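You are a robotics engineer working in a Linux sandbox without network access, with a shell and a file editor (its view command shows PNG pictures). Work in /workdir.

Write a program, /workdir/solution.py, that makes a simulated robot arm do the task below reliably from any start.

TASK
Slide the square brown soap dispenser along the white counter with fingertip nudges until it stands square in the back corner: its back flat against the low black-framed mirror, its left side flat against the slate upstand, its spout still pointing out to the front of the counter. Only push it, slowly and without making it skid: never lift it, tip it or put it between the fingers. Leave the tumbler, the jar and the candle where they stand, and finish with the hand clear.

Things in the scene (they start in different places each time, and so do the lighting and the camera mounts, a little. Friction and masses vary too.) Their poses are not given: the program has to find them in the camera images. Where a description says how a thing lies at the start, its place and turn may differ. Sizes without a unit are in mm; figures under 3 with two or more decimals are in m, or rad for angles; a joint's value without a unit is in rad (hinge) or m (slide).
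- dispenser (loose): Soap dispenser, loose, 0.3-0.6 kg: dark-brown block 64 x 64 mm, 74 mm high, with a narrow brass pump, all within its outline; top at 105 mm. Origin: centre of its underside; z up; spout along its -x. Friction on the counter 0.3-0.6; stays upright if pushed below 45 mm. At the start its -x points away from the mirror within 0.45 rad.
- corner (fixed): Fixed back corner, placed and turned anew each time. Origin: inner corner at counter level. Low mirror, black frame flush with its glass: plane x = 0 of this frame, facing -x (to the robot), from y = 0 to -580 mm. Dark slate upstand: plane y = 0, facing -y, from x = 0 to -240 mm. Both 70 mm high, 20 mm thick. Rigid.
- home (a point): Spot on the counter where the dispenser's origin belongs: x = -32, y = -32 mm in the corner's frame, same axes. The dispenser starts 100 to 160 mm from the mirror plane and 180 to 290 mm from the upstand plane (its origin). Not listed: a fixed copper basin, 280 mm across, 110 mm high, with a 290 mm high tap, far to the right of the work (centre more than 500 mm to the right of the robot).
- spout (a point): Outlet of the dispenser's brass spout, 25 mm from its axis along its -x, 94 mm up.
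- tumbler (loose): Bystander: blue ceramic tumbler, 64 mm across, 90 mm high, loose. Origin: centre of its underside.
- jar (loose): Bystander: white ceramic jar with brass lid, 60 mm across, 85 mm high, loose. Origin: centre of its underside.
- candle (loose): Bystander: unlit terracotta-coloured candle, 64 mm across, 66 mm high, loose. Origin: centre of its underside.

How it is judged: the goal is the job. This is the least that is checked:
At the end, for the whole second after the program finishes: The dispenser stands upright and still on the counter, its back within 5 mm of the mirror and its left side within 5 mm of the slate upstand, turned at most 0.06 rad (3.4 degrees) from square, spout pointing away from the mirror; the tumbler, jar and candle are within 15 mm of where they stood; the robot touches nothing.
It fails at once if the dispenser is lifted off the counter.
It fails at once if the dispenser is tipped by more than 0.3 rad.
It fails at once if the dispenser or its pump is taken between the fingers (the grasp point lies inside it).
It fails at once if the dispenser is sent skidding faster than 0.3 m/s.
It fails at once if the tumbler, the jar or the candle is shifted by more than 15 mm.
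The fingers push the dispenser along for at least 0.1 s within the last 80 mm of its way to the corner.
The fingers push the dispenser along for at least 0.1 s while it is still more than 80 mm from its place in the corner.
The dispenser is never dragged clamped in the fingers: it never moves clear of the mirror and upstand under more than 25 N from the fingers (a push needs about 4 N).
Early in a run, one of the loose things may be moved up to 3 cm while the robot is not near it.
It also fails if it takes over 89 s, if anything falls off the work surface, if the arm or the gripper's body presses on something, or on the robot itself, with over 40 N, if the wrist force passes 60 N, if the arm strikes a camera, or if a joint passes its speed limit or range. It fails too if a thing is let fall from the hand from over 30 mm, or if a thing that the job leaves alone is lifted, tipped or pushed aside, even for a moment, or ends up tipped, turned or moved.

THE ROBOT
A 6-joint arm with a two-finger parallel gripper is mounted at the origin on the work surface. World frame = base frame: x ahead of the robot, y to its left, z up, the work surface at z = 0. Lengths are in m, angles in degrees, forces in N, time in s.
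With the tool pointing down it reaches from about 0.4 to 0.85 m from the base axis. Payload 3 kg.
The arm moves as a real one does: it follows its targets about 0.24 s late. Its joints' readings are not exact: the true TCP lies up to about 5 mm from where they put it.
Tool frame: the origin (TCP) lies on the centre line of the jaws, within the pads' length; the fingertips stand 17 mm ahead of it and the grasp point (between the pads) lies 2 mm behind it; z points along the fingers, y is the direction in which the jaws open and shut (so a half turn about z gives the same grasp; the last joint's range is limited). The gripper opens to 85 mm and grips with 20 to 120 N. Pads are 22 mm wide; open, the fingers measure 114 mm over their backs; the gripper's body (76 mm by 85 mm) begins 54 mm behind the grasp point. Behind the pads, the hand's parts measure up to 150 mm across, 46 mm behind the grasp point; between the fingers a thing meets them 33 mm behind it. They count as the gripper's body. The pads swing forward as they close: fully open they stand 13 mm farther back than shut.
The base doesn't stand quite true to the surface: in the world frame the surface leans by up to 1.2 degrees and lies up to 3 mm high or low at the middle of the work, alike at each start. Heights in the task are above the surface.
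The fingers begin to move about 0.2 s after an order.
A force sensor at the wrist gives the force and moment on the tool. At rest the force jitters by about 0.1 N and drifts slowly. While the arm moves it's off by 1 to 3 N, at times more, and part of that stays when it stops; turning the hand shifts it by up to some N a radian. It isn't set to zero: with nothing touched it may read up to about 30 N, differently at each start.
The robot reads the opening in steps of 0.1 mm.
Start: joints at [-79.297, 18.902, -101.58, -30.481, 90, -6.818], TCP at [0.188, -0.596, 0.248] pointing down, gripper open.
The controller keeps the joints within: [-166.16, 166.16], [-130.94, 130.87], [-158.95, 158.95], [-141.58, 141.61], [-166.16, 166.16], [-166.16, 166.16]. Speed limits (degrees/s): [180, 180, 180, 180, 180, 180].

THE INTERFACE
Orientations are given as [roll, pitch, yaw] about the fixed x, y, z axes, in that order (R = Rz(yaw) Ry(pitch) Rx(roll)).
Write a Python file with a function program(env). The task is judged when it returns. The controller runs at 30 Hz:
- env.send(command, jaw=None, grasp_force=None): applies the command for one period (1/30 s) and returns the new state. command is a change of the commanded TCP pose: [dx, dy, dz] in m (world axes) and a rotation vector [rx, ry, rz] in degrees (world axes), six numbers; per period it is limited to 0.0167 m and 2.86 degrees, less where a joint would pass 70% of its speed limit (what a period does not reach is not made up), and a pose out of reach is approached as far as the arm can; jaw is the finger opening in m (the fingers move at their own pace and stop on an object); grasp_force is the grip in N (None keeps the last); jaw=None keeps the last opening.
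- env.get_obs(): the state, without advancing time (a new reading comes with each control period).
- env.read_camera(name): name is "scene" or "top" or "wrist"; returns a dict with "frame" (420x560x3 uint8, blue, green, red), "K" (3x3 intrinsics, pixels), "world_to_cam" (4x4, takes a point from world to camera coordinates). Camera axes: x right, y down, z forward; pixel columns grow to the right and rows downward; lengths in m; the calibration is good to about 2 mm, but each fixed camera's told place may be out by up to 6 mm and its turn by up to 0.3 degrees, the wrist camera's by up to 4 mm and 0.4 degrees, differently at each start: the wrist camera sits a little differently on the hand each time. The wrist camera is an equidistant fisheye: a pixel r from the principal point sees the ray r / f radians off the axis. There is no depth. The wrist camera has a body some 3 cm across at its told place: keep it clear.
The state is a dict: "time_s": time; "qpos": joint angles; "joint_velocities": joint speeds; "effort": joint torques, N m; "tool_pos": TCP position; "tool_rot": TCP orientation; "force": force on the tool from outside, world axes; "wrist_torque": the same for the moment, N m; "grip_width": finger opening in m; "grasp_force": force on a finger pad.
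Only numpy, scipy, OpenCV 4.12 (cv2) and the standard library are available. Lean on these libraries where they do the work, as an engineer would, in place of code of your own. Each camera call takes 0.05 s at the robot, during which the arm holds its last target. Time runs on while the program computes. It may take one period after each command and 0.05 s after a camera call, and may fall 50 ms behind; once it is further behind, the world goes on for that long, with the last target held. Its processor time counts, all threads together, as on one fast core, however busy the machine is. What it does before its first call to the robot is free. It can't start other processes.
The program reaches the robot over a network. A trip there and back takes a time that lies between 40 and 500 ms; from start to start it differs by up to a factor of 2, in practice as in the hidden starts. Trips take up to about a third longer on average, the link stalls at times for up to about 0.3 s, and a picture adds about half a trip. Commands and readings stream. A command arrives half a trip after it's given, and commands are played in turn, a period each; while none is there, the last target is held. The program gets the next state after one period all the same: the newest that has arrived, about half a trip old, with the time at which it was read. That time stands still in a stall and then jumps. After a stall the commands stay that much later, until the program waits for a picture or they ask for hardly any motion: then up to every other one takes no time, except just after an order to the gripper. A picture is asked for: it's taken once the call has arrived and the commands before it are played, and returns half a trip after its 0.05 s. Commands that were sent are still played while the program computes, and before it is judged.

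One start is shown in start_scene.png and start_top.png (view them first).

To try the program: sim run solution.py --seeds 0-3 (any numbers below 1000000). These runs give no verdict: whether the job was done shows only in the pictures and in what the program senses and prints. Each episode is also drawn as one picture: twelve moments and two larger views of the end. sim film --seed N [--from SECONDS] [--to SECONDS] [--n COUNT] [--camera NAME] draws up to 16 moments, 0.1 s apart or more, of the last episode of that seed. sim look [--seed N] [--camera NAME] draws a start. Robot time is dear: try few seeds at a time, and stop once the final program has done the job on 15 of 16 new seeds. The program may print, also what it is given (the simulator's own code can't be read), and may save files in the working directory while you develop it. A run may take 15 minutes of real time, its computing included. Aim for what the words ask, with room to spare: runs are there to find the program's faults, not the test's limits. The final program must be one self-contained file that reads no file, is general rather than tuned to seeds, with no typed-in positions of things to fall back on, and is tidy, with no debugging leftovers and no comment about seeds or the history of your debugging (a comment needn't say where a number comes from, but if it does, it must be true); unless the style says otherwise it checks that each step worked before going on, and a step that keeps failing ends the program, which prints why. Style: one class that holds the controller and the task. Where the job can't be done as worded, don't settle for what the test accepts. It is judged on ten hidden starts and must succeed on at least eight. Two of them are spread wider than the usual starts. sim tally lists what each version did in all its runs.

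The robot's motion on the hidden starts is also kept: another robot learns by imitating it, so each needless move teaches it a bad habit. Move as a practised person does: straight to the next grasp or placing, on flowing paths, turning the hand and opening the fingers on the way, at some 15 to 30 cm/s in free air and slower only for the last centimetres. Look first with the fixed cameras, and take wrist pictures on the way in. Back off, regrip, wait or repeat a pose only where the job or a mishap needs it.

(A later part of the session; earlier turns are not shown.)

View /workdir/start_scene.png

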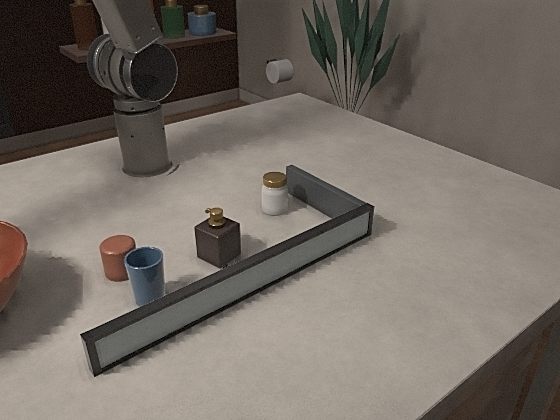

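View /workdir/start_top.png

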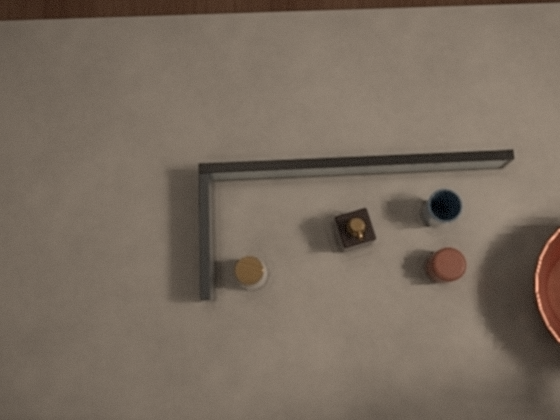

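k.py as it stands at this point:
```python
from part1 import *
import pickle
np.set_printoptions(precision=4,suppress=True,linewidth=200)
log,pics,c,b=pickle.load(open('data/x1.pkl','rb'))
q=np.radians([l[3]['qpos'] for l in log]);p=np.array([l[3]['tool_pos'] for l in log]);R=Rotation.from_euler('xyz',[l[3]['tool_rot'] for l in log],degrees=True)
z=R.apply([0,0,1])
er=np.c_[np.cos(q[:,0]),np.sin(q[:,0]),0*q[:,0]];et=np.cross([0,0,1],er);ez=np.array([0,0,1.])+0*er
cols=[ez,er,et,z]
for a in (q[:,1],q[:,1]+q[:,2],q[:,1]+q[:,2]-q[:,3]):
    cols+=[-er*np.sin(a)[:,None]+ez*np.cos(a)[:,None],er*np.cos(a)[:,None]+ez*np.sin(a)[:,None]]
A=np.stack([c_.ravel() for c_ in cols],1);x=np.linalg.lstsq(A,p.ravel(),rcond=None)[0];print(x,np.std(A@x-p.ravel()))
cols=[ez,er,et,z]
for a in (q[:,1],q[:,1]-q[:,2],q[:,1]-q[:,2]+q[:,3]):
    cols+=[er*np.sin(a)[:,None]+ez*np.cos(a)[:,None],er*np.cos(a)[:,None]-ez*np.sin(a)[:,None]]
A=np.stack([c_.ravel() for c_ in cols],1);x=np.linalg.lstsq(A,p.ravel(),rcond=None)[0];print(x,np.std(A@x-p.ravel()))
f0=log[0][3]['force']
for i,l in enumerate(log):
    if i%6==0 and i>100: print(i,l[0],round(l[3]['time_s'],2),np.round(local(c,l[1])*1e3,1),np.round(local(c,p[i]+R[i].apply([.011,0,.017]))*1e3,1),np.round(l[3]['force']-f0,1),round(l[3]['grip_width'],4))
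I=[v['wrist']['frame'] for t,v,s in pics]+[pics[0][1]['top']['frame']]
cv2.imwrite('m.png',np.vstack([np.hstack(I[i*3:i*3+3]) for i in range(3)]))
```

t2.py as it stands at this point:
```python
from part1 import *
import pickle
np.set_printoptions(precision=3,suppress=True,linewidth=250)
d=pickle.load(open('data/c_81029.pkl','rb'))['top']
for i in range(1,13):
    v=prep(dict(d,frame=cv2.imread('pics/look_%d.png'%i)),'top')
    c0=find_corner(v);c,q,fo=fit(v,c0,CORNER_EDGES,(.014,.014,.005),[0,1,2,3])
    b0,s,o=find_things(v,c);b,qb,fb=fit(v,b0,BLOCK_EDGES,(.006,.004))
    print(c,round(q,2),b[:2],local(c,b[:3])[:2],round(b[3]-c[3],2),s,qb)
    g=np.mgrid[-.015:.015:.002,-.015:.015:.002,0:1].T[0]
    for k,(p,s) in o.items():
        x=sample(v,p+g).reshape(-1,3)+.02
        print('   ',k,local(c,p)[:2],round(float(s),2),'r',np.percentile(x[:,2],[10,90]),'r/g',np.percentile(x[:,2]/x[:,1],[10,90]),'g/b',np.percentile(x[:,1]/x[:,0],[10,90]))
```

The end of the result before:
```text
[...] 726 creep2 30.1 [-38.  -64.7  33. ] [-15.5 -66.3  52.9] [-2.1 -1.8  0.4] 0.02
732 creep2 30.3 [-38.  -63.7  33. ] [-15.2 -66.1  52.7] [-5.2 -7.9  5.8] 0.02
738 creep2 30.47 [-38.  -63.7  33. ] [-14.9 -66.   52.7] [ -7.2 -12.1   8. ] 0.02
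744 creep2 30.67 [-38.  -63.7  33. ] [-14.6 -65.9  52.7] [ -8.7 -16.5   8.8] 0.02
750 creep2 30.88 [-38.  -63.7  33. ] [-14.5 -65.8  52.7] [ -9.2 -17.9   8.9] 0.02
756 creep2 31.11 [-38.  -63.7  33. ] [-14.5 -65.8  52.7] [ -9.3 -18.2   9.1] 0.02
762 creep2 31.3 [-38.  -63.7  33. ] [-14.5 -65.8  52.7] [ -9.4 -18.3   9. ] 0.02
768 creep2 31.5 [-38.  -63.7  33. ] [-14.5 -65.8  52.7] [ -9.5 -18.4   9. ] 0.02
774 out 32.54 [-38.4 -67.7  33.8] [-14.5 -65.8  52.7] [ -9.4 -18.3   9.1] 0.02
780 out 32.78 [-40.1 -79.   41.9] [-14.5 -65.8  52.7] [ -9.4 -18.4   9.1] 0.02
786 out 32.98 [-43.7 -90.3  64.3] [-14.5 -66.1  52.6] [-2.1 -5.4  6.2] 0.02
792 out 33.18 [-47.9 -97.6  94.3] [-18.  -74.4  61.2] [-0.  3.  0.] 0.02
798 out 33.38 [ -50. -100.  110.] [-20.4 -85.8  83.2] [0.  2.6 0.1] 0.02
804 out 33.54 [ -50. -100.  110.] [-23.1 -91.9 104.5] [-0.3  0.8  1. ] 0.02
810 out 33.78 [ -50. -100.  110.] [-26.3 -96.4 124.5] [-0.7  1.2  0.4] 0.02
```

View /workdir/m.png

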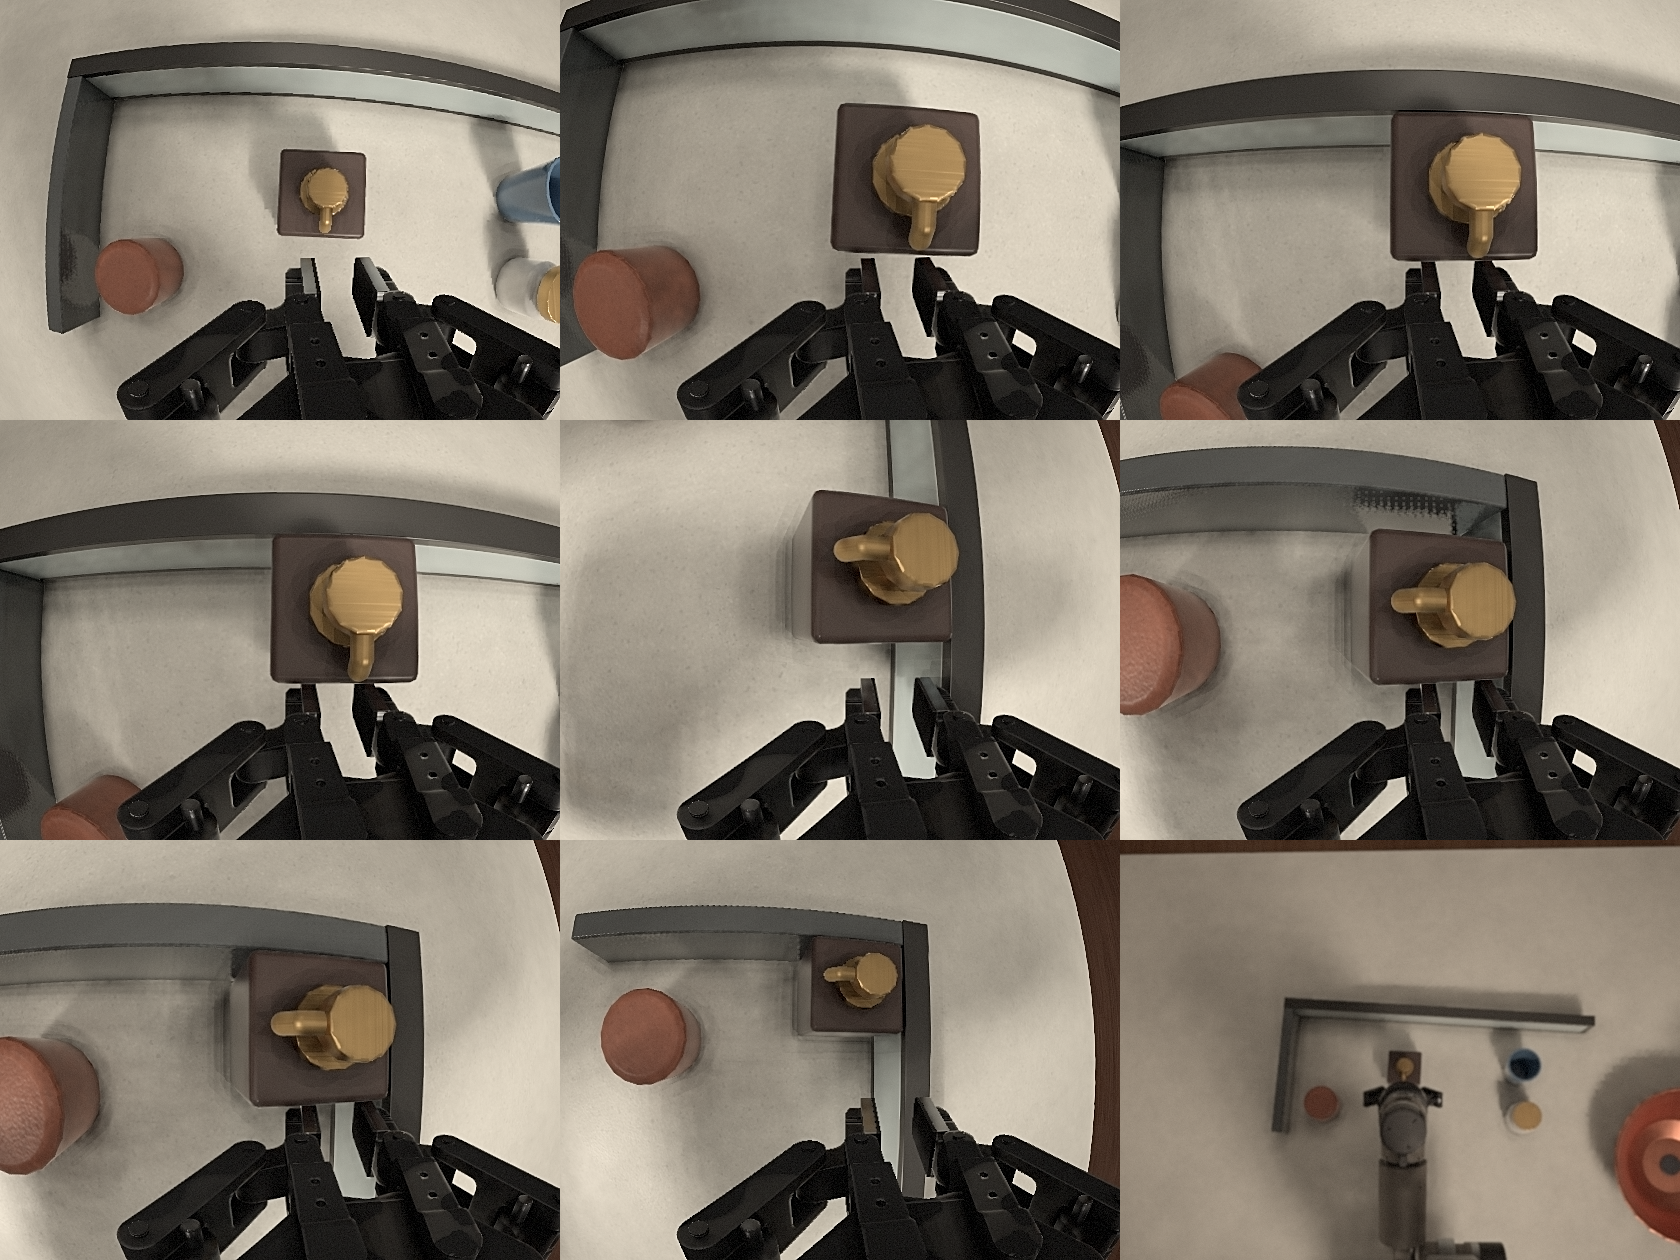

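```bash
cd /workdir; cat > solution.py <<'E'
"""Slide the soap dispenser into the corner between the mirror and the upstand.

Two slightly parted fingertips push low on one face of the dispenser, so that it follows the hand
like a trolley and can be steered. One stroke on its right face normally brings it square to just
short of the corner. The wrist camera measures the gaps that are left, and a slow nudge closes them
until the wall is felt. The front face is pushed only where that one stroke cannot do the job.

Units are m, rad, s and N. A planar pose is (x, y, yaw) in the corner's frame.
"""
import cv2
import numpy as np
from scipy.interpolate import BSpline
from scipy.optimize import least_squares
from scipy.spatial.transform import Rotation, Slerp

# The things.
HALF, BLOCK_TOP, PUMP_TOP = 0.032, 0.074, 0.105
WALL, WALL_TOP, MIRROR_LEN, UPSTAND_LEN = 0.020, 0.070, 0.580, 0.240
FEET = HALF * np.array([-1 - 1j, 1 - 1j, 1 + 1j, -1 + 1j])
BYSTANDERS = {  # radius, height, colour seen from above
    "tumbler": (0.032, 0.090, "blue"),
    "jar": (0.030, 0.085, "brass"),
    "candle": (0.032, 0.066, "terracotta"),
}
COLOURS = {  # hue and its tolerance in degrees, least red level relative to the counter
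    "blue": (225, 45, 0.0),
    "brass": (60, 22, 0.4),
    "terracotta": (20, 18, 0.45),
}

# The robot.
DT = 1 / 30
TIP = np.array([0.011, 0.0, 0.017])  # midway between the fingertips' leading edges, tool frame
ARM_OFFSET, WRIST_LINK, TOOL_LINK = 0.074, 0.232, 0.210
MIN_WRIST_RADIUS = 0.145  # keeps joint 4 off the base column and the elbow off its limit

# The push. A face is named by the axis of the corner's frame along which it is pushed.
FRONT, SIDE = 0, 1
JAW = 0.022
TIP_SPAN = JAW / 2 + 0.007  # from the hand's centre line to the outer edge of a fingertip
TIP_OFFSET = 0.008  # from the middle of the face, away from the wall alongside
LEAN = np.radians(14)  # backwards, so that only the fingertips touch
ROLL = np.radians(9)  # away from the wall alongside
PUSH_HEIGHT, HOVER_HEIGHT, STANDOFF = 0.032, 0.130, 0.013
MAX_SHEAR = 0.5  # sideways force asked of the fingertips, as a share of the push
LOAD_SHIFT = 0.45 * PUSH_HEIGHT  # how far a push moves the centre of pressure, at middling friction
GAP_AHEAD, GAP_BESIDE = 0.018, 0.004  # left by the stroke for the last nudge
SEATED_GAP, SEATED_TURN = 0.0025, 0.03
FREE_SPEED, PUSH_SPEED, TOUCH_SPEED, CREEP_SPEED = 0.28, 0.055, 0.025, 0.002
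BUMP_FORCE, SEAT_FORCE = 12.0, 5.0
MAX_STROKES = 4


def spline(controls, count):
    """Points along the clamped B-spline with these control points."""
    degree = min(3, len(controls) - 1)
    knots = np.r_[[0] * degree, np.linspace(0, 1, len(controls) - degree + 1), [1] * degree]
    return BSpline(knots, np.array(controls), degree)(np.linspace(0, 1, count))


def place(pose, points):
    """Points of a thing that stands at a planar pose, in the corner's frame."""
    c, s = np.cos(pose[2]), np.sin(pose[2])
    return points @ np.array([[c, s, 0], [-s, c, 0], [0, 0, 1]]) + [pose[0], pose[1], 0]


def to_world(frame, points):
    """Points given in the frame (x, y, z, roll, pitch, yaw), in the world."""
    return points @ Rotation.from_euler("xyz", frame[3:]).as_matrix().T + frame[:3]


def outline(corners, height, step):
    """Samples of a level polyline as (point, direction, normal to the right of it)."""
    samples = []
    for a, b in zip(corners, corners[1:]):
        a, b = np.array([*a, height]), np.array([*b, height])
        length = np.linalg.norm(b - a)
        along = (b - a) / length
        for s in np.linspace(0.005, length - 0.005, max(3, int(length / step))):
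            samples.append([a + s * along, along, np.cross(along, [0, 0, 1])])
    return np.array(samples)


# Edges that look dark on their left and bright on their right.
BLOCK_EDGES = outline([(f.real, f.imag) for f in FEET[[0, 1, 2, 3, 0]]], BLOCK_TOP, 0.003)
WALL_EDGES = np.vstack([
    outline([(0, -MIRROR_LEN), (WALL, -MIRROR_LEN), (WALL, WALL), (-UPSTAND_LEN, WALL),
             (-UPSTAND_LEN, 0)], WALL_TOP, 0.006),
    outline([(-UPSTAND_LEN, 0), (0, 0), (0, -MIRROR_LEN)], 0.0, 0.010),
])


class DispenserPusher:
    """Perception, planning and arm control for the task."""

    def __init__(self, env):
        self.env = env
        self.state = env.get_obs()
        self.tip, self.rot = self.measured_pose()  # the commanded pose, world frame
        self.camera_to_tip = None  # in the wrist camera's axes
        self.corner = None  # the corner's frame in the world
        self.block = None  # the dispenser's planar pose
        self.bystanders = {}  # name: (x, y) in the corner's frame
        self.scene_bias = {}  # name: its place by the top camera less that by the scene camera

    # ------------------------------------------------------------------ task

    def run(self):
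        self.survey()
        for count in range(MAX_STROKES):
            stroke = self.approach(leave_basin=count == 0)
            if self.push(stroke):
                self.seat(stroke["face"])
            self.withdraw()
            self.locate(self.picture("wrist"))
            gaps = self.gaps()
            print(f"Stroke {count + 1}: {gaps[0] * 1e3:.1f} mm from the mirror, "
                  f"{gaps[1] * 1e3:.1f} mm from the upstand, turned {self.block[2]:.3f} rad.")
            if gaps.max() < SEATED_GAP and abs(self.block[2]) < SEATED_TURN:
                print("Done: the dispenser stands square in the corner.")
                return
        raise RuntimeError(f"the dispenser is not in the corner after {MAX_STROKES} strokes")

    def survey(self):
        """Find everything with the fixed cameras while the arm is out of their way."""
        top = self.picture("top")
        self.corner = self.search_corner(top)
        self.locate(top)
        scene = self.picture("scene")
        for name in BYSTANDERS:
            spot = self.search_bystander(top, name, (-0.38, 0.02), (-0.62, 0.04))
            if spot is None:
                raise RuntimeError(f"the top camera does not show the {name}")
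            self.bystanders[name] = spot
            seen = self.search_bystander(scene, name, *np.add.outer(spot, [-0.1, 0.1]))
            if seen is not None:
                self.scene_bias[name] = spot - seen
        world_to_cam = self.env.read_camera("wrist")["world_to_cam"]
        self.camera_to_tip = world_to_cam[:3] @ np.r_[self.tip, 1]

    def approach(self, leave_basin):
        """Hover over the start of the next stroke, and plan it anew from what is seen there."""
        stroke = self.choose_stroke()
        for _ in range(3):
            self.fly(stroke, leave_basin)
            leave_basin = False
            scene = self.picture("scene")
            self.locate(self.picture("wrist"))
            for name, bias in self.scene_bias.items():
                window = np.add.outer(self.bystanders[name], [-0.1, 0.1])
                seen = self.search_bystander(scene, name, *window)
                if seen is not None:
                    self.bystanders[name] = seen + bias
            self.check_arrival()
            face, stroke = stroke["face"], self.choose_stroke()
            if stroke["face"] == face:
                return stroke
        raise RuntimeError("the pictures keep disagreeing about which face to push")

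    def push(self, stroke):
        """Come down behind the face and make the stroke. False if the hand met resistance."""
        tips, rots = to_world(self.corner, stroke["tips"]), self.in_world(stroke["rots"])
        above = [to_world(self.corner, np.r_[stroke["entry"], z])
                 for z in (HOVER_HEIGHT - 0.01, PUMP_TOP, BLOCK_TOP, 0.05, PUSH_HEIGHT)]
        down = spline([self.tip, *above, tips[0]], 60)[:-1]
        turn = self.turn_to(rots[0], np.minimum(np.linspace(0, 3, len(down)), 1))
        speeds = np.interp(down[:, 2] - tips[0, 2], [0.004, 0.05], [TOUCH_SPEED, 0.16])
        pushed = np.linalg.norm(tips - tips[0], axis=1)
        speeds = np.r_[speeds, np.interp(pushed, [0.005, 0.02], [TOUCH_SPEED, PUSH_SPEED])]
        self.block = stroke["end"]
        return self.follow(np.vstack([down, tips]), Rotation.concatenate([turn, rots]), speeds,
                           turn_rate=0.6, accel=0.3, force_limit=BUMP_FORCE)

    def seat(self, face):
        """Measure the last gaps and close them: first the one beside, then the one ahead."""
        view = self.picture("wrist")
        self.locate(view)
        axes = Rotation.from_euler("xyz", self.corner[3:]).as_matrix().T
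        ahead, beside = axes[face], axes[1 - face]
        gap, side_gap = self.gaps()[[face, 1 - face]]
        drift = min(side_gap + 0.0015, MAX_SHEAR * gap) if side_gap < gap else 0.0
        home = view["tip"] + gap * ahead + drift * beside
        tips = spline([self.tip, home - 0.0012 * ahead], 20)
        if self.follow(tips, self.turn_to(self.rot, np.zeros(20)), TOUCH_SPEED, accel=0.05,
                       force_limit=BUMP_FORCE):
            push_force = self.state["force"] @ ahead
            while ((self.tip - home) @ ahead < 0.003
                   and push_force - self.state["force"] @ ahead < SEAT_FORCE):
                self.step(self.tip + CREEP_SPEED * DT * ahead, self.rot)

    def withdraw(self):
        """Back off the face and rise clear."""
        back = -STANDOFF * self.rot.apply([1, 0, 0]) * [1, 1, 0]
        rise = np.array([0, 0, max(self.corner[2] + HOVER_HEIGHT - self.tip[2], 0.02)])
        tips = self.tip + spline([0 * back, back, back + 0.1 * rise, back + rise], 40)
        self.follow(tips, self.turn_to(self.rot, np.zeros(40)), FREE_SPEED)

    def gaps(self):
        """From the dispenser's back to the mirror, and from its left side to the upstand."""
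        return -self.block[:2] - HALF

    # -------------------------------------------------------------- planning

    def choose_stroke(self):
        """The stroke on the right face if it gets the dispenser home, else one on the front."""
        side = self.plan_stroke(SIDE)
        useful = side is not None and (self.gaps()[1] > SEATED_GAP or self.gaps()[0] < SEATED_GAP)
        if useful and -side["end"][0] - HALF < GAP_BESIDE + 0.003:
            return side
        front = self.plan_stroke(FRONT)
        if front is not None:
            return front
        if useful:
            return side
        raise RuntimeError("the hand cannot get behind the dispenser without touching something")

    def plan_stroke(self, face):
        """The hand's path for a push on this face, or None if there is no room or reach for it."""
        path = self.plan_slide(face)
        away = 1 if face == SIDE else -1  # the side away from the wall alongside; left is positive
        heading = path[:, 2] + face * np.pi / 2
        forward = np.exp(1j * heading)
        touch = path[:, 0] + 1j * path[:, 1] + forward * (-HALF + 1j * away * TIP_OFFSET)
        tips = np.c_[touch.real, touch.imag, np.full(len(path), PUSH_HEIGHT)]
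        # Close to the base the hand has to roll outwards until the wall alongside comes near.
        for open_roll in ROLL - np.radians([0, 6, 12, 18, 24]):
            roll = np.interp(-path[:, 1 - face], [0.05, 0.10], [ROLL, open_roll])
            angles = np.c_[heading, -away * roll, np.full(len(path), -LEAN)]
            rots = Rotation.from_euler("ZXY", angles) * Rotation.from_euler("x", np.pi)
            for standoff in (STANDOFF, 0.6 * STANDOFF):
                entry = tips[0] - standoff * np.array([forward[0].real, forward[0].imag, 0])
                poses = np.vstack([entry, tips]), Rotation.concatenate([rots[:1], rots])
                if self.wrist_radius(*poses) > MIN_WRIST_RADIUS and self.clearance(*poses) > 0.003:
                    return {"face": face, "entry": entry[:2], "tips": tips, "rots": rots,
                            "end": path[-1]}
        return None

    def plan_slide(self, face):
        """Planar poses along which the dispenser stays on both fingertips without slipping.

        It is worked out for a push along x with the wall alongside on the left. A push on the
        right face is the mirror image of that.
        """
        def reflect(poses):
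            return poses[..., [1, 0, 2]] * [1, 1, -1] if face == SIDE else poses

        start = reflect(self.block)
        run = -HALF - GAP_AHEAD - start[0]
        if run < 0.01:
            creep = np.clip(run + GAP_AHEAD - 0.010, -0.005, 0.005)
            return reflect(np.linspace(start - [0.006, 0, 0], [start[0] + creep, start[1], 0], 5))
        goal = max(start[1], -HALF - GAP_BESIDE)
        if face == FRONT:
            goal = min(goal, start[1] + 0.3 * run)
        others = reflect(np.array([[*xy, 0] for xy in self.bystanders.values()])) @ [1, 1j, 0]
        basis = spline(np.eye(7), 41)
        straight = np.linspace(start, [start[0] + run, goal, 0], 13)[[0, 1, 3, 6, 9, 11, 12]]
        free = np.zeros((7, 3), bool)
        free[1:-1] = free[-1, 1] = True

        def path_of(change):
            controls = straight.copy()
            controls[free] += change * np.tile([0.05, 0.05, 1.0], (7, 1))[free]
            return basis @ controls

        def cost(change):
            path = path_of(change)
            lever, shear, steps = self.push_demand(path)
            strain = np.r_[(lever + TIP_OFFSET) / TIP_SPAN, 0.75 * shear / MAX_SHEAR]
            centre, turn = (path @ [1, 1j, 0])[:, None], np.exp(1j * path[:, 2:])
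            wall_gap = -(centre + turn * FEET).imag.max(1)
            other = (others - centre) / turn
            other_gap = np.hypot(np.maximum(abs(other.real) - HALF, 0),
                                 np.maximum(abs(other.imag) - HALF, 0)).min(1) - HALF
            return np.r_[strain * np.hypot(strain, 0.3), 20 * np.maximum(abs(strain) - 0.75, 0),
                         1000 * np.maximum(-goal - HALF + 0.01 * abs(path[:, 2]) - wall_gap, 0),
                         1000 * np.maximum(0.012 - other_gap, 0),
                         0.5 * (steps / steps.mean() - 1), 0.3 * path[:, 2],
                         500 * (path[-1, 1] - goal) / np.sqrt(1 + abs(path[-1, 1] - goal) / 0.002)]

        fit = least_squares(cost, np.zeros(free.sum()), ftol=1e-3, max_nfev=60)
        return reflect(path_of(fit.x))

    @staticmethod
    def push_demand(path):
        """What each step of a slide asks of a push on the -x face, against friction at the feet.

        Returns where on the face the push must act, its angle to the face's normal, and the
        length of the step.
        """
        change = np.diff(path, axis=0)
        shift = (change @ [1, 1j, 0]) * np.exp(-0.5j * (path[1:, 2] + path[:-1, 2]))
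        slide = shift[:, None] + 1j * change[:, 2:] * FEET
        slide /= abs(slide) + 1e-9
        load = 1 + LOAD_SHIFT * (slide.mean(1, keepdims=True).conj() * FEET).real / HALF ** 2
        force = (load * slide).mean(1)
        moment = (FEET.conj() * load * slide).imag.mean(1)
        lever = -(moment + HALF * force.imag) / np.maximum(force.real, 0.1)
        return lever, np.angle(force), abs(shift)

    def wrist_radius(self, tips, rots):
        """The least distance of joint 4 from the base axis over these poses of the hand."""
        rots = self.in_world(rots)
        wrist = to_world(self.corner, tips) - rots.apply(TIP + [0, 0, TOOL_LINK])
        radius = np.sqrt(wrist[:, 0] ** 2 + wrist[:, 1] ** 2 - ARM_OFFSET ** 2)
        bearing = np.arctan2(wrist[:, 1], wrist[:, 0]) - np.arctan2(ARM_OFFSET, radius)
        x, y, z = rots.apply([0, 0, 1]).T
        lean = np.arctan2(x * np.cos(bearing) + y * np.sin(bearing), -z)
        return (radius - WRIST_LINK * np.cos(lean)).min()

    def clearance(self, tips, rots):
        """The least distance from the hand to a bystander over these poses."""
        # Cross-sections of the hand: distance behind the fingertips, half depth, half width.
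        fingers = [(0, 0.011, TIP_SPAN), (0.035, 0.014, 0.026), (0.05, 0.020, 0.043),
                   (0.065, 0.020, 0.055), (0.085, 0.020, 0.068)]
        hull = [(i * depth, j * width, TIP[2] - behind) for behind, depth, width in fingers
                for i in (-1, 1) for j in np.linspace(-1, 1, 7)]
        hull += [(0.038 * np.cos(a), 0.043 * np.sin(a), -0.056) for a in np.arange(16) * np.pi / 8]
        points = tips[:, None] + np.einsum("nij,kj->nki", rots.as_matrix(), hull - TIP)
        distances = []
        for name, (radius, height, _) in BYSTANDERS.items():
            beside = np.linalg.norm(points[..., :2] - self.bystanders[name], axis=-1) - radius
            above = points[..., 2] - height
            distances.append(np.hypot(np.maximum(beside, 0), np.maximum(above, 0)).min())
        return min(distances)

    # ------------------------------------------------------------ perception

    def picture(self, camera):
        """A camera's view, with the colours scaled so that the counter is about (1, 1, 1)."""
        view = dict(self.env.read_camera(camera), camera=camera)
        image = cv2.GaussianBlur(view["frame"].astype(np.float32), (0, 0), 0.8)
        view["image"] = image / np.percentile(image[::6, ::6], 70, axis=(0, 1)).astype(np.float32)
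        cam_to_world = np.linalg.inv(view["world_to_cam"])
        view["eye"] = cam_to_world[:3, 3]
        if camera == "wrist":
            view["tip"] = cam_to_world[:3] @ np.r_[self.camera_to_tip, 1]
        return view

    @staticmethod
    def project(view, points):
        """The pixels at which world points appear."""
        p = points @ view["world_to_cam"][:3, :3].T + view["world_to_cam"][:3, 3]
        if view["camera"] == "wrist":
            radius = np.hypot(p[..., 0], p[..., 1]) + 1e-12
            scale = np.arctan2(radius, p[..., 2]) / radius
        else:
            scale = 1 / p[..., 2]
        return p[..., :2] * scale[..., None] * np.diag(view["K"])[:2] + view["K"][:2, 2]

    def sample(self, view, points):
        """The colours at a two-dimensional array of world points."""
        pixels = self.project(view, points).astype(np.float32)
        return cv2.remap(view["image"], pixels, None, cv2.INTER_LINEAR,
                         borderMode=cv2.BORDER_REPLICATE)

    def plan_view(self, view, frame, xs, ys, height, cell=0.002):
        """The picture laid onto a level grid of a frame, and that grid."""
        x, y = np.meshgrid(np.arange(*xs, cell), np.arange(*ys, cell), indexing="ij")
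        grid = np.stack([x, y, np.full_like(x, height)], -1)
        return self.sample(view, to_world(frame, grid)), grid

    @staticmethod
    def colour_mask(image, colour):
        hue, tolerance, least_red = COLOURS[colour]
        blue, green, red = np.moveaxis(np.log(image + 0.02), -1, 0)
        chroma = (red - green + 1j * (green - blue)) * np.exp(-1j * np.radians(hue))
        matches = (abs(np.angle(chroma, deg=True)) < tolerance) & (image[..., 2] > least_red)
        return matches * np.clip((abs(chroma) - 0.05) / 0.07, 0, 1)

    @staticmethod
    def ring_mean(mask, inner, outer, facing=0j):
        """The mean of a plan view over a ring about each cell, or over the half facing one way."""
        cells = np.arange(-round(outer / 0.002), round(outer / 0.002) + 1) * 0.002
        offset = cells[:, None] + 1j * cells
        ring = (abs(offset) >= inner) & (abs(offset) < outer) & ((offset.conj() * facing).real >= 0)
        return cv2.filter2D(mask.astype(np.float32), -1, ring / ring.sum(),
                            borderType=cv2.BORDER_CONSTANT)

    def search_corner(self, view):
        """The corner's rough frame: the best match of a dark L with bright flanks."""
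        cell = 0.005

        def box(image, xs, ys):
            (x0, x1), (y0, y1) = np.round(np.array([xs, ys]) / cell).astype(int).tolist()
            mean = cv2.blur(image, (y1 - y0, x1 - x0), anchor=(0, 0))
            return cv2.warpAffine(mean, np.float32([[1, 0, -y0], [0, 1, -x0]]), image.shape[::-1],
                                  flags=cv2.INTER_NEAREST, borderMode=cv2.BORDER_REPLICATE)

        view = dict(view, image=view["image"].mean(-1))
        matches = []
        for yaw in np.radians(np.arange(-24, 25, 2)):
            frame = np.array([0, 0, 0, 0, 0, yaw])
            grey, grid = self.plan_view(view, frame, (0.2, 0.92), (-0.7, 0.65), WALL_TOP, cell)
            flank = np.minimum(box(grey, (-0.01, 0), (0, cell)),
                               box(grey, (WALL, WALL + 0.01), (0, cell)))
            mirror = box(flank - box(grey, (0, WALL), (0, cell)), (0, cell), (-MIRROR_LEN, WALL))
            upstand = (box(grey, (-UPSTAND_LEN, WALL), (WALL, 2 * WALL))
                       - box(grey, (-UPSTAND_LEN, WALL), (0, WALL)))
            score = mirror + 0.5 * upstand
            frame[:2] = to_world(frame, grid.reshape(-1, 3)[score.argmax()])[:2]
            matches.append((score.max(), frame))
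        return max(matches, key=lambda match: match[0])[1]

    def search_bystander(self, view, name, xs, ys):
        """Where a bystander's round top is within this window, or None if it does not show."""
        radius, height, colour = BYSTANDERS[name]
        image, grid = self.plan_view(view, self.corner, xs, ys, height)
        mask = self.colour_mask(image, colour)
        far_side = 0j
        if view["camera"] == "scene":  # seen aslant, only the far rim borders on the background
            sight = to_world(self.corner, grid.mean((0, 1))) - view["eye"]
            far_side = sight @ [1, 1j, 0] * np.exp(-1j * self.corner[5])
        score = (self.ring_mean(mask, 0, radius)
                 - self.ring_mean(mask, radius + 0.002, radius + 0.014, far_side))
        return grid.reshape(-1, 3)[score.argmax(), :2] if score.max() > 0.4 else None

    def search_block(self, view):
        """The dispenser's rough planar pose: a brass pump in the middle of a dark square."""
        window = (-0.26, 0.02), (-0.40, 0.02)
        pump, grid = self.plan_view(view, self.corner, *window, PUMP_TOP)
        top, _ = self.plan_view(view, self.corner, *window, BLOCK_TOP)
        brass = self.colour_mask(pump, "brass")
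        score = (self.ring_mean(brass, 0, 0.014) - self.ring_mean(brass, 0.018, 0.028)
                 + self.ring_mean(top.mean(-1) < 0.6, 0.020, 0.031))
        if score.max() < 0.9:
            raise RuntimeError(f"the {view['camera']} camera does not show the dispenser")
        x, y, _ = grid.reshape(-1, 3)[score.argmax()]
        shifts = np.linspace(-0.006, 0.006, 5)
        poses = [(x + dx, y + dy, yaw) for dx in shifts for dy in shifts
                 for yaw in np.radians(np.arange(-45, 45, 5))]
        across = BLOCK_EDGES[::3, 0] + np.multiply.outer([0.003, -0.003], BLOCK_EDGES[::3, 2])
        points = np.array([place(pose, across.reshape(-1, 3)) for pose in poses])
        green = np.log(self.sample(view, to_world(self.corner, points))[..., 1] + 0.1)
        return np.array(poses[(green.reshape(len(poses), 2, -1).mean(2) @ [1, -1]).argmax()])

    def locate(self, view):
        """Update the corner's frame and the dispenser's pose by fitting their edges to a view."""
        guess = np.r_[self.corner, self.search_block(view)]
        spread = np.array([0.01, 0.01, 0.004, 0.004, 0.004, 0.01, 0.02, 0.02, 0.2])
        is_block = np.arange(len(WALL_EDGES) + len(BLOCK_EDGES)) >= len(WALL_EDGES)

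        def edge_points(params, along=0.0, across=0.0):
            mix = np.array([1.0, along, across])
            block = place(params[6:], mix @ BLOCK_EDGES)
            return to_world(params[:6], np.vstack([mix @ WALL_EDGES, block]))

        params = guess
        for wall_reach, block_reach in ((0.016, 0.005), (0.006, 0.004), (0.004, 0.003)):
            points = edge_points(params)
            pixels = self.project(view, points)
            normals = (self.project(view, edge_points(params, along=1e-3)) - pixels)[:, ::-1]
            normals *= [1, -1] / np.linalg.norm(normals, axis=1, keepdims=True)
            reach = np.where(is_block, block_reach, wall_reach)[:, None]
            found, sharp = self.trace_edges(view, points,
                                            reach * (edge_points(params, across=1.0) - points))
            visible = self.in_sight(view, pixels)

            def misfit(trial):
                return ((self.project(view, edge_points(trial)) - found) * normals).sum(1)

            params = least_squares(
                lambda trial: np.r_[np.arcsinh(2 * misfit(trial)[visible & sharp]),
                                    (trial - guess) / spread],
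                params, loss="soft_l1", x_scale=spread, ftol=1e-4, max_nfev=25).x
        agrees = sharp & (abs(misfit(params)) < 1.5)
        for part, name in ((~is_block, "corner"), (is_block, "dispenser")):
            if (agrees & visible & part).sum() < max(20, 0.3 * (visible & part).sum()):
                raise RuntimeError(f"the {name}'s edges do not fit the {view['camera']} picture")
        self.corner, self.block = params[:6], params[6:]

    def trace_edges(self, view, points, spans):
        """The pixel of the steepest brightening along each span, and whether it is a clear one."""
        lines = points[:, None] + np.linspace(-1, 1, 61)[:, None] * spans[:, None]
        pixels = self.project(view, lines)
        pitch = np.linalg.norm(pixels[:, 31] - pixels[:, 30], axis=1, keepdims=True)
        level = np.log(self.sample(view, lines)[..., 1] + 0.3)
        slope = np.gradient(cv2.GaussianBlur(level, (9, 1), 0), axis=1) / pitch
        best = slope.argmax(1)
        return pixels[np.arange(len(best)), best], (slope.max(1) > 0.02) & (best > 1) & (best < 59)

    def in_sight(self, view, pixels):
        """Which pixels lie in the picture, leaving out the rows that the hand fills."""
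        rows, columns = view["image"].shape[:2]
        if view["camera"] == "wrist":
            rows = self.project(view, view["tip"])[1] + 35
        return ((pixels > 4) & (pixels < [columns - 5, rows - 5])).all(1)

    # ---------------------------------------------------------------- motion

    def measured_pose(self):
        rot = Rotation.from_euler("xyz", self.state["tool_rot"], degrees=True)
        return self.state["tool_pos"] + rot.apply(TIP), rot

    def in_world(self, rots):
        return Rotation.from_euler("xyz", self.corner[3:]) * rots

    def turn_to(self, rot, shares):
        return Slerp([0, 1], Rotation.concatenate([self.rot, rot]))(shares)

    def step(self, tip, rot):
        """Command this pose of the fingertips for one period."""
        shift = (tip - rot.apply(TIP)) - (self.tip - self.rot.apply(TIP))
        turn = (rot * self.rot.inv()).as_rotvec(degrees=True)
        self.state = self.env.send(np.r_[shift, turn], jaw=JAW)
        self.tip, self.rot = tip, rot

    def follow(self, tips, rots, speeds, turn_rate=1.3, accel=0.6, force_limit=np.inf):
        """Run along a path from rest to rest. False if a rise in force cut it short."""
        turns = (rots[1:] * rots[:-1].inv()).magnitude()
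        lengths = np.maximum(np.linalg.norm(np.diff(tips, axis=0), axis=1), 0.03 * turns + 1e-7)
        speeds = np.minimum(speeds, np.r_[0, (turn_rate * lengths / (turns + 1e-9))[1:], 0])
        ramp = 2 * accel * np.r_[0, np.cumsum(lengths)]
        speeding = np.minimum.accumulate(speeds ** 2 - ramp) + ramp
        braking = np.minimum.accumulate((speeds ** 2 + ramp)[::-1])[::-1] - ramp
        speeds = np.sqrt(np.maximum(np.minimum(speeding, braking), 0))
        times = np.r_[0, np.cumsum(2 * lengths / (speeds[1:] + speeds[:-1]))]
        rot_at = Slerp(times, rots)
        force = self.env.get_obs()["force"]
        for t in np.linspace(0, times[-1], int(times[-1] / DT) + 2)[1:]:
            self.step(np.array([np.interp(t, times, axis) for axis in tips.T]), rot_at(t))
            if np.linalg.norm(self.state["force"] - force) > force_limit:
                return False
        return True

    def fly(self, stroke, leave_basin):
        """Travel above everything to the hover point of a stroke, turning the hand on the way."""
        goal = to_world(self.corner, np.r_[stroke["entry"], HOVER_HEIGHT])
        controls = [self.tip, goal]
        if leave_basin:  # sideways from the tap at first, then on an arc about the base
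            bearing = np.arctan2(goal[1], goal[0])
            controls[1:1] = [self.tip + [0, 0.17, 0.05],
                             goal + [0.16 * np.sin(bearing), -0.16 * np.cos(bearing), 0.08]]
        tips = spline(controls, 120)
        covered = np.r_[0, np.cumsum(np.linalg.norm(np.diff(tips, axis=0), axis=1) + 1e-9)]
        rots = self.turn_to(self.in_world(stroke["rots"][0]), covered / covered[-1])
        if not self.follow(tips, rots, FREE_SPEED, force_limit=2.5 * BUMP_FORCE):
            raise RuntimeError("the hand ran into something on its way to the dispenser")

    def check_arrival(self):
        """If the arm has not got to its commanded pose, go on from where it has come to rest."""
        self.state = self.env.get_obs()
        if np.linalg.norm(self.measured_pose()[0] - self.tip) > 0.004:
            for _ in range(15):
                self.step(self.tip, self.rot)
            self.tip, self.rot = self.measured_pose()


def program(env):
    try:
        DispenserPusher(env).run()
    except RuntimeError as error:
        print(f"Stopped: {error}.")
E
cat > off.py <<'E'
from solution import *
import pickle,time
np.set_printoptions(precision=4,suppress=True,linewidth=200)
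class Env:
    def __init__(s,st): s.st=st
    def get_obs(s): return s.st
    def read_camera(s,n): return s.v[n]
def draw(P,v,sc=1.5):
    im=cv2.resize(v['frame'],None,fx=sc,fy=sc)
    pts=to_world(P.corner,np.vstack([WALL_EDGES[:,0],place(P.block,BLOCK_EDGES[:,0])]))
    for p in P.project(v,pts): cv2.circle(im,tuple(np.round((p+.5)*sc-.5).astype(int).tolist()),1,(0,255,0),-1)
    return im
E
cat > t3.py <<'E'
from off import *
log,pics,c,b=pickle.load(open('data/x1.pkl','rb'))
d=pickle.load(open('data/c_81029.pkl','rb'))
e=Env(d['obs']);e.v=d;P=DispenserPusher(e);t=time.process_time();P.survey();print(P.corner,P.block,P.bystanders,P.scene_bias,time.process_time()-t)
P.corner=np.r_[c[:3],0,0,c[3]];I=[]
for tag,v,s in pics:
    e.v=v;w=P.picture('wrist');t=time.process_time()
    try:P.locate(w)
    except RuntimeError as x: print(x)
    print(tag,P.corner,P.gaps()*1e3,P.block[2],time.process_time()-t);I.append(draw(P,w)[:480])
cv2.imwrite('m.png',np.vstack([np.hstack(I[i*2:i*2+2]) for i in range(4)]))
P.corner=np.array([.60,.22,0,0,0,0]);P.bystanders={'tumbler':np.array([-.19,-.06]),'jar':np.array([-.09,-.435]),'candle':np.array([-.19,-.44])}
for x in(-.1,-.16,-.185):
  for y in(-.16,-.18,-.22,-.29):
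    for a in(-.45,0,.45):
        P.block=np.array([x,y,a]);t=time.process_time();p=P.plan_slide(SIDE);t=time.process_time()-t
        l,s,_=P.push_demand(p[:,[1,0,2]]*[1,1,-1])
        print(P.block,'end %.1f minyaw %.2f lever %.0f..%.0f shear %.2f..%.2f t %.2f'%(p[-1,0]*1e3,p[:,2].min(),l.min()*1e3,l.max()*1e3,s.min(),s.max(),t),[P.plan_stroke(f) is not None for f in (SIDE,FRONT)])
E
OMP_NUM_THREADS=1 OPENBLAS_NUM_THREADS=1 python3 t3.py
```

View /workdir/m.png

```text
[ 0.6539  0.1781 -0.0101 -0.0156  0.0218 -0.0812] [-0.1288 -0.187  -0.4889] {'tumbler': array([-0.2  , -0.456]), 'jar': array([-0.172, -0.072]), 'candle': array([-0.084, -0.444])} {'tumbler': array([ 0.024, -0.002]), 'jar': array([ 0.03 , -0.016]), 'candle': array([ 0.016, -0.002])} 0.21844900899999997
hover [ 0.586   0.2727 -0.0139 -0.0124  0.0318 -0.074 ] [ 75.9143 192.4629] -0.0005268959086069433 0.05681448400000011
low [ 0.5865  0.2752 -0.0113 -0.0116  0.0285 -0.0734] [ 75.7483 193.935 ] 0.0031036938340032283 0.03795270000000006
near1 [ 0.5841  0.2737 -0.0101 -0.0161  0.0317 -0.0772] [  2.4013 190.2167] 0.001948987242466022 0.068163517
touch1 [ 0.5851  0.2761 -0.0132 -0.0214  0.0418 -0.0797] [  2.892  193.2339] -0.0010085963866378618 0.04476882399999993
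side [ 0.5915  0.2764 -0.0129 -0.0245  0.0338 -0.083 ] [  4.8838 194.495 ] 0.011579217172176661 0.055087489999999906
near2 [ 0.592   0.2713 -0.0106 -0.0093  0.0199 -0.0765] [ 7.6693 19.1151] 0.0031527700477906456 0.04902235799999999
the dispenser's edges do not fit the wrist picture
touch2 [ 0.592   0.2713 -0.0106 -0.0093  0.0199 -0.0765] [ 7.6693 19.1151] 0.0031527700477906456 0.06771814400000009
end [ 0.5893  0.2696 -0.007  -0.0003  0.016  -0.077 ] [ 2.7404 -0.8929] 0.000931589999224995 0.05496200100000004
[-0.1  -0.16 -0.45] end -36.0 minyaw -0.45 lever -4..-2 shear 0.20..0.25 t 0.04 [True, True]
[-0.1  -0.16  0.  ] end -36.1 minyaw -0.50 lever -13..-0 shear -0.25..0.38 t 0.03 [True, True]
[-0.1  -0.16  0.45] end -40.6 minyaw -0.58 lever -17..3 shear -0.36..0.50 t 0.14 [True, True]
[-0.1  -0.18 -0.45] end -36.0 minyaw -0.45 lever -4..-3 shear 0.19..0.22 t 0.02 [True, True]
[-0.1  -0.18  0.  ] end -36.1 minyaw -0.41 lever -12..-1 shear -0.14..0.32 t 0.02 [True, True]
[-0.1  -0.18  0.45] end -36.1 minyaw -0.59 lever -15..1 shear -0.31..0.42 t 0.05 [True, True]
[-0.1  -0.22 -0.45] end -36.0 minyaw -0.45 lever -4..-2 shear 0.14..0.24 t 0.02 [True, True]
[-0.1  -0.22  0.  ] end -36.0 minyaw -0.28 lever -10..-3 shear 0.05..0.25 t 0.02 [True, True]
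[-0.1  -0.22  0.45] end -36.1 minyaw -0.47 lever -13..-1 shear -0.25..0.32 t 0.04 [True, True]
[-0.1  -0.29 -0.45] end -36.0 minyaw -0.45 lever -5..-2 shear 0.10..0.25 t 0.03 [True, True]
[-0.1  -0.29  0.  ] end -36.0 minyaw -0.15 lever -7..-4 shear 0.10..0.19 t 0.02 [True, True]
[-0.1  -0.29  0.45] end -36.0 minyaw -0.30 lever -11..-3 shear -0.17..0.24 t 0.06 [True, True]
[-0.16 -0.16 -0.45] end -36.1 minyaw -0.77 lever -12..0 shear 0.03..0.40 t 0.03 [True, False]
[-0.16 -0.16  0.  ] end -51.2 minyaw -0.59 lever -24..3 shear -0.50..0.56 t 0.07 [True, False]
[-0.16 -0.16  0.45] end -46.7 minyaw -0.44 lever -45..6 shear 0.38..0.72 t 0.04 [True, False]
[-0.16 -0.18 -0.45] end -36.1 minyaw -0.67 lever -11..-1 shear 0.10..0.35 t 0.03 [True, False]
[-0.16 -0.18  0.  ] end -36.1 minyaw -0.78 lever -15..1 shear -0.30..0.42 t 0.06 [True, False]
[-0.16 -0.18  0.45] end -60.5 minyaw -0.55 lever -28..5 shear -0.58..0.65 t 0.06 [True, False]
[-0.16 -0.22 -0.45] end -36.0 minyaw -0.52 lever -8..-2 shear 0.15..0.28 t 0.03 [True, False]
[-0.16 -0.22  0.  ] end -36.0 minyaw -0.66 lever -12..-1 shear -0.19..0.34 t 0.03 [True, False]
[-0.16 -0.22  0.45] end -36.0 minyaw -0.79 lever -13..-0 shear -0.29..0.36 t 0.04 [True, False]
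[-0.16 -0.29 -0.45] end -36.0 minyaw -0.45 lever -5..-3 shear 0.17..0.22 t 0.02 [True, False]
[-0.16 -0.29  0.  ] end -36.0 minyaw -0.44 lever -11..-2 shear 0.01..0.26 t 0.02 [True, False]
[-0.16 -0.29  0.45] end -36.0 minyaw -0.58 lever -12..-2 shear -0.22..0.29 t 0.03 [True, True]
[-0.185 -0.16  -0.45 ] end -36.0 minyaw -0.75 lever -22..1 shear 0.04..0.51 t 0.03 [True, False]
[-0.185 -0.16   0.   ] end -48.9 minyaw -0.62 lever -27..4 shear -0.50..0.69 t 0.06 [True, False]
[-0.185 -0.16   0.45 ] end -53.7 minyaw -0.50 lever -59..6 shear 0.39..0.69 t 0.03 [True, False]
[-0.185 -0.18  -0.45 ] end -36.1 minyaw -0.80 lever -12..0 shear 0.04..0.38 t 0.03 [True, False]
[-0.185 -0.18   0.   ] end -36.0 minyaw -0.69 lever -22..2 shear -0.51..0.54 t 0.12 [True, False]
[-0.185 -0.18   0.45 ] end -37.0 minyaw -0.74 lever -27..7 shear -0.93..0.60 t 0.06 [True, False]
[-0.185 -0.22  -0.45 ] end -36.0 minyaw -0.65 lever -10..-1 shear 0.12..0.30 t 0.04 [True, False]
[-0.185 -0.22   0.   ] end -36.0 minyaw -0.78 lever -13..-1 shear -0.22..0.35 t 0.03 [True, False]
[-0.185 -0.22   0.45 ] end -36.0 minyaw -0.91 lever -14..-0 shear -0.31..0.36 t 0.05 [False, False]
[-0.185 -0.29  -0.45 ] end -36.0 minyaw -0.45 lever -6..-3 shear 0.16..0.24 t 0.02 [True, False]
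[-0.185 -0.29   0.   ] end -36.0 minyaw -0.55 lever -11..-2 shear -0.05..0.28 t 0.02 [True, False]
[-0.185 -0.29   0.45 ] end -36.0 minyaw -0.69 lever -12..-2 shear -0.23..0.30 t 0.04 [True, False]
```

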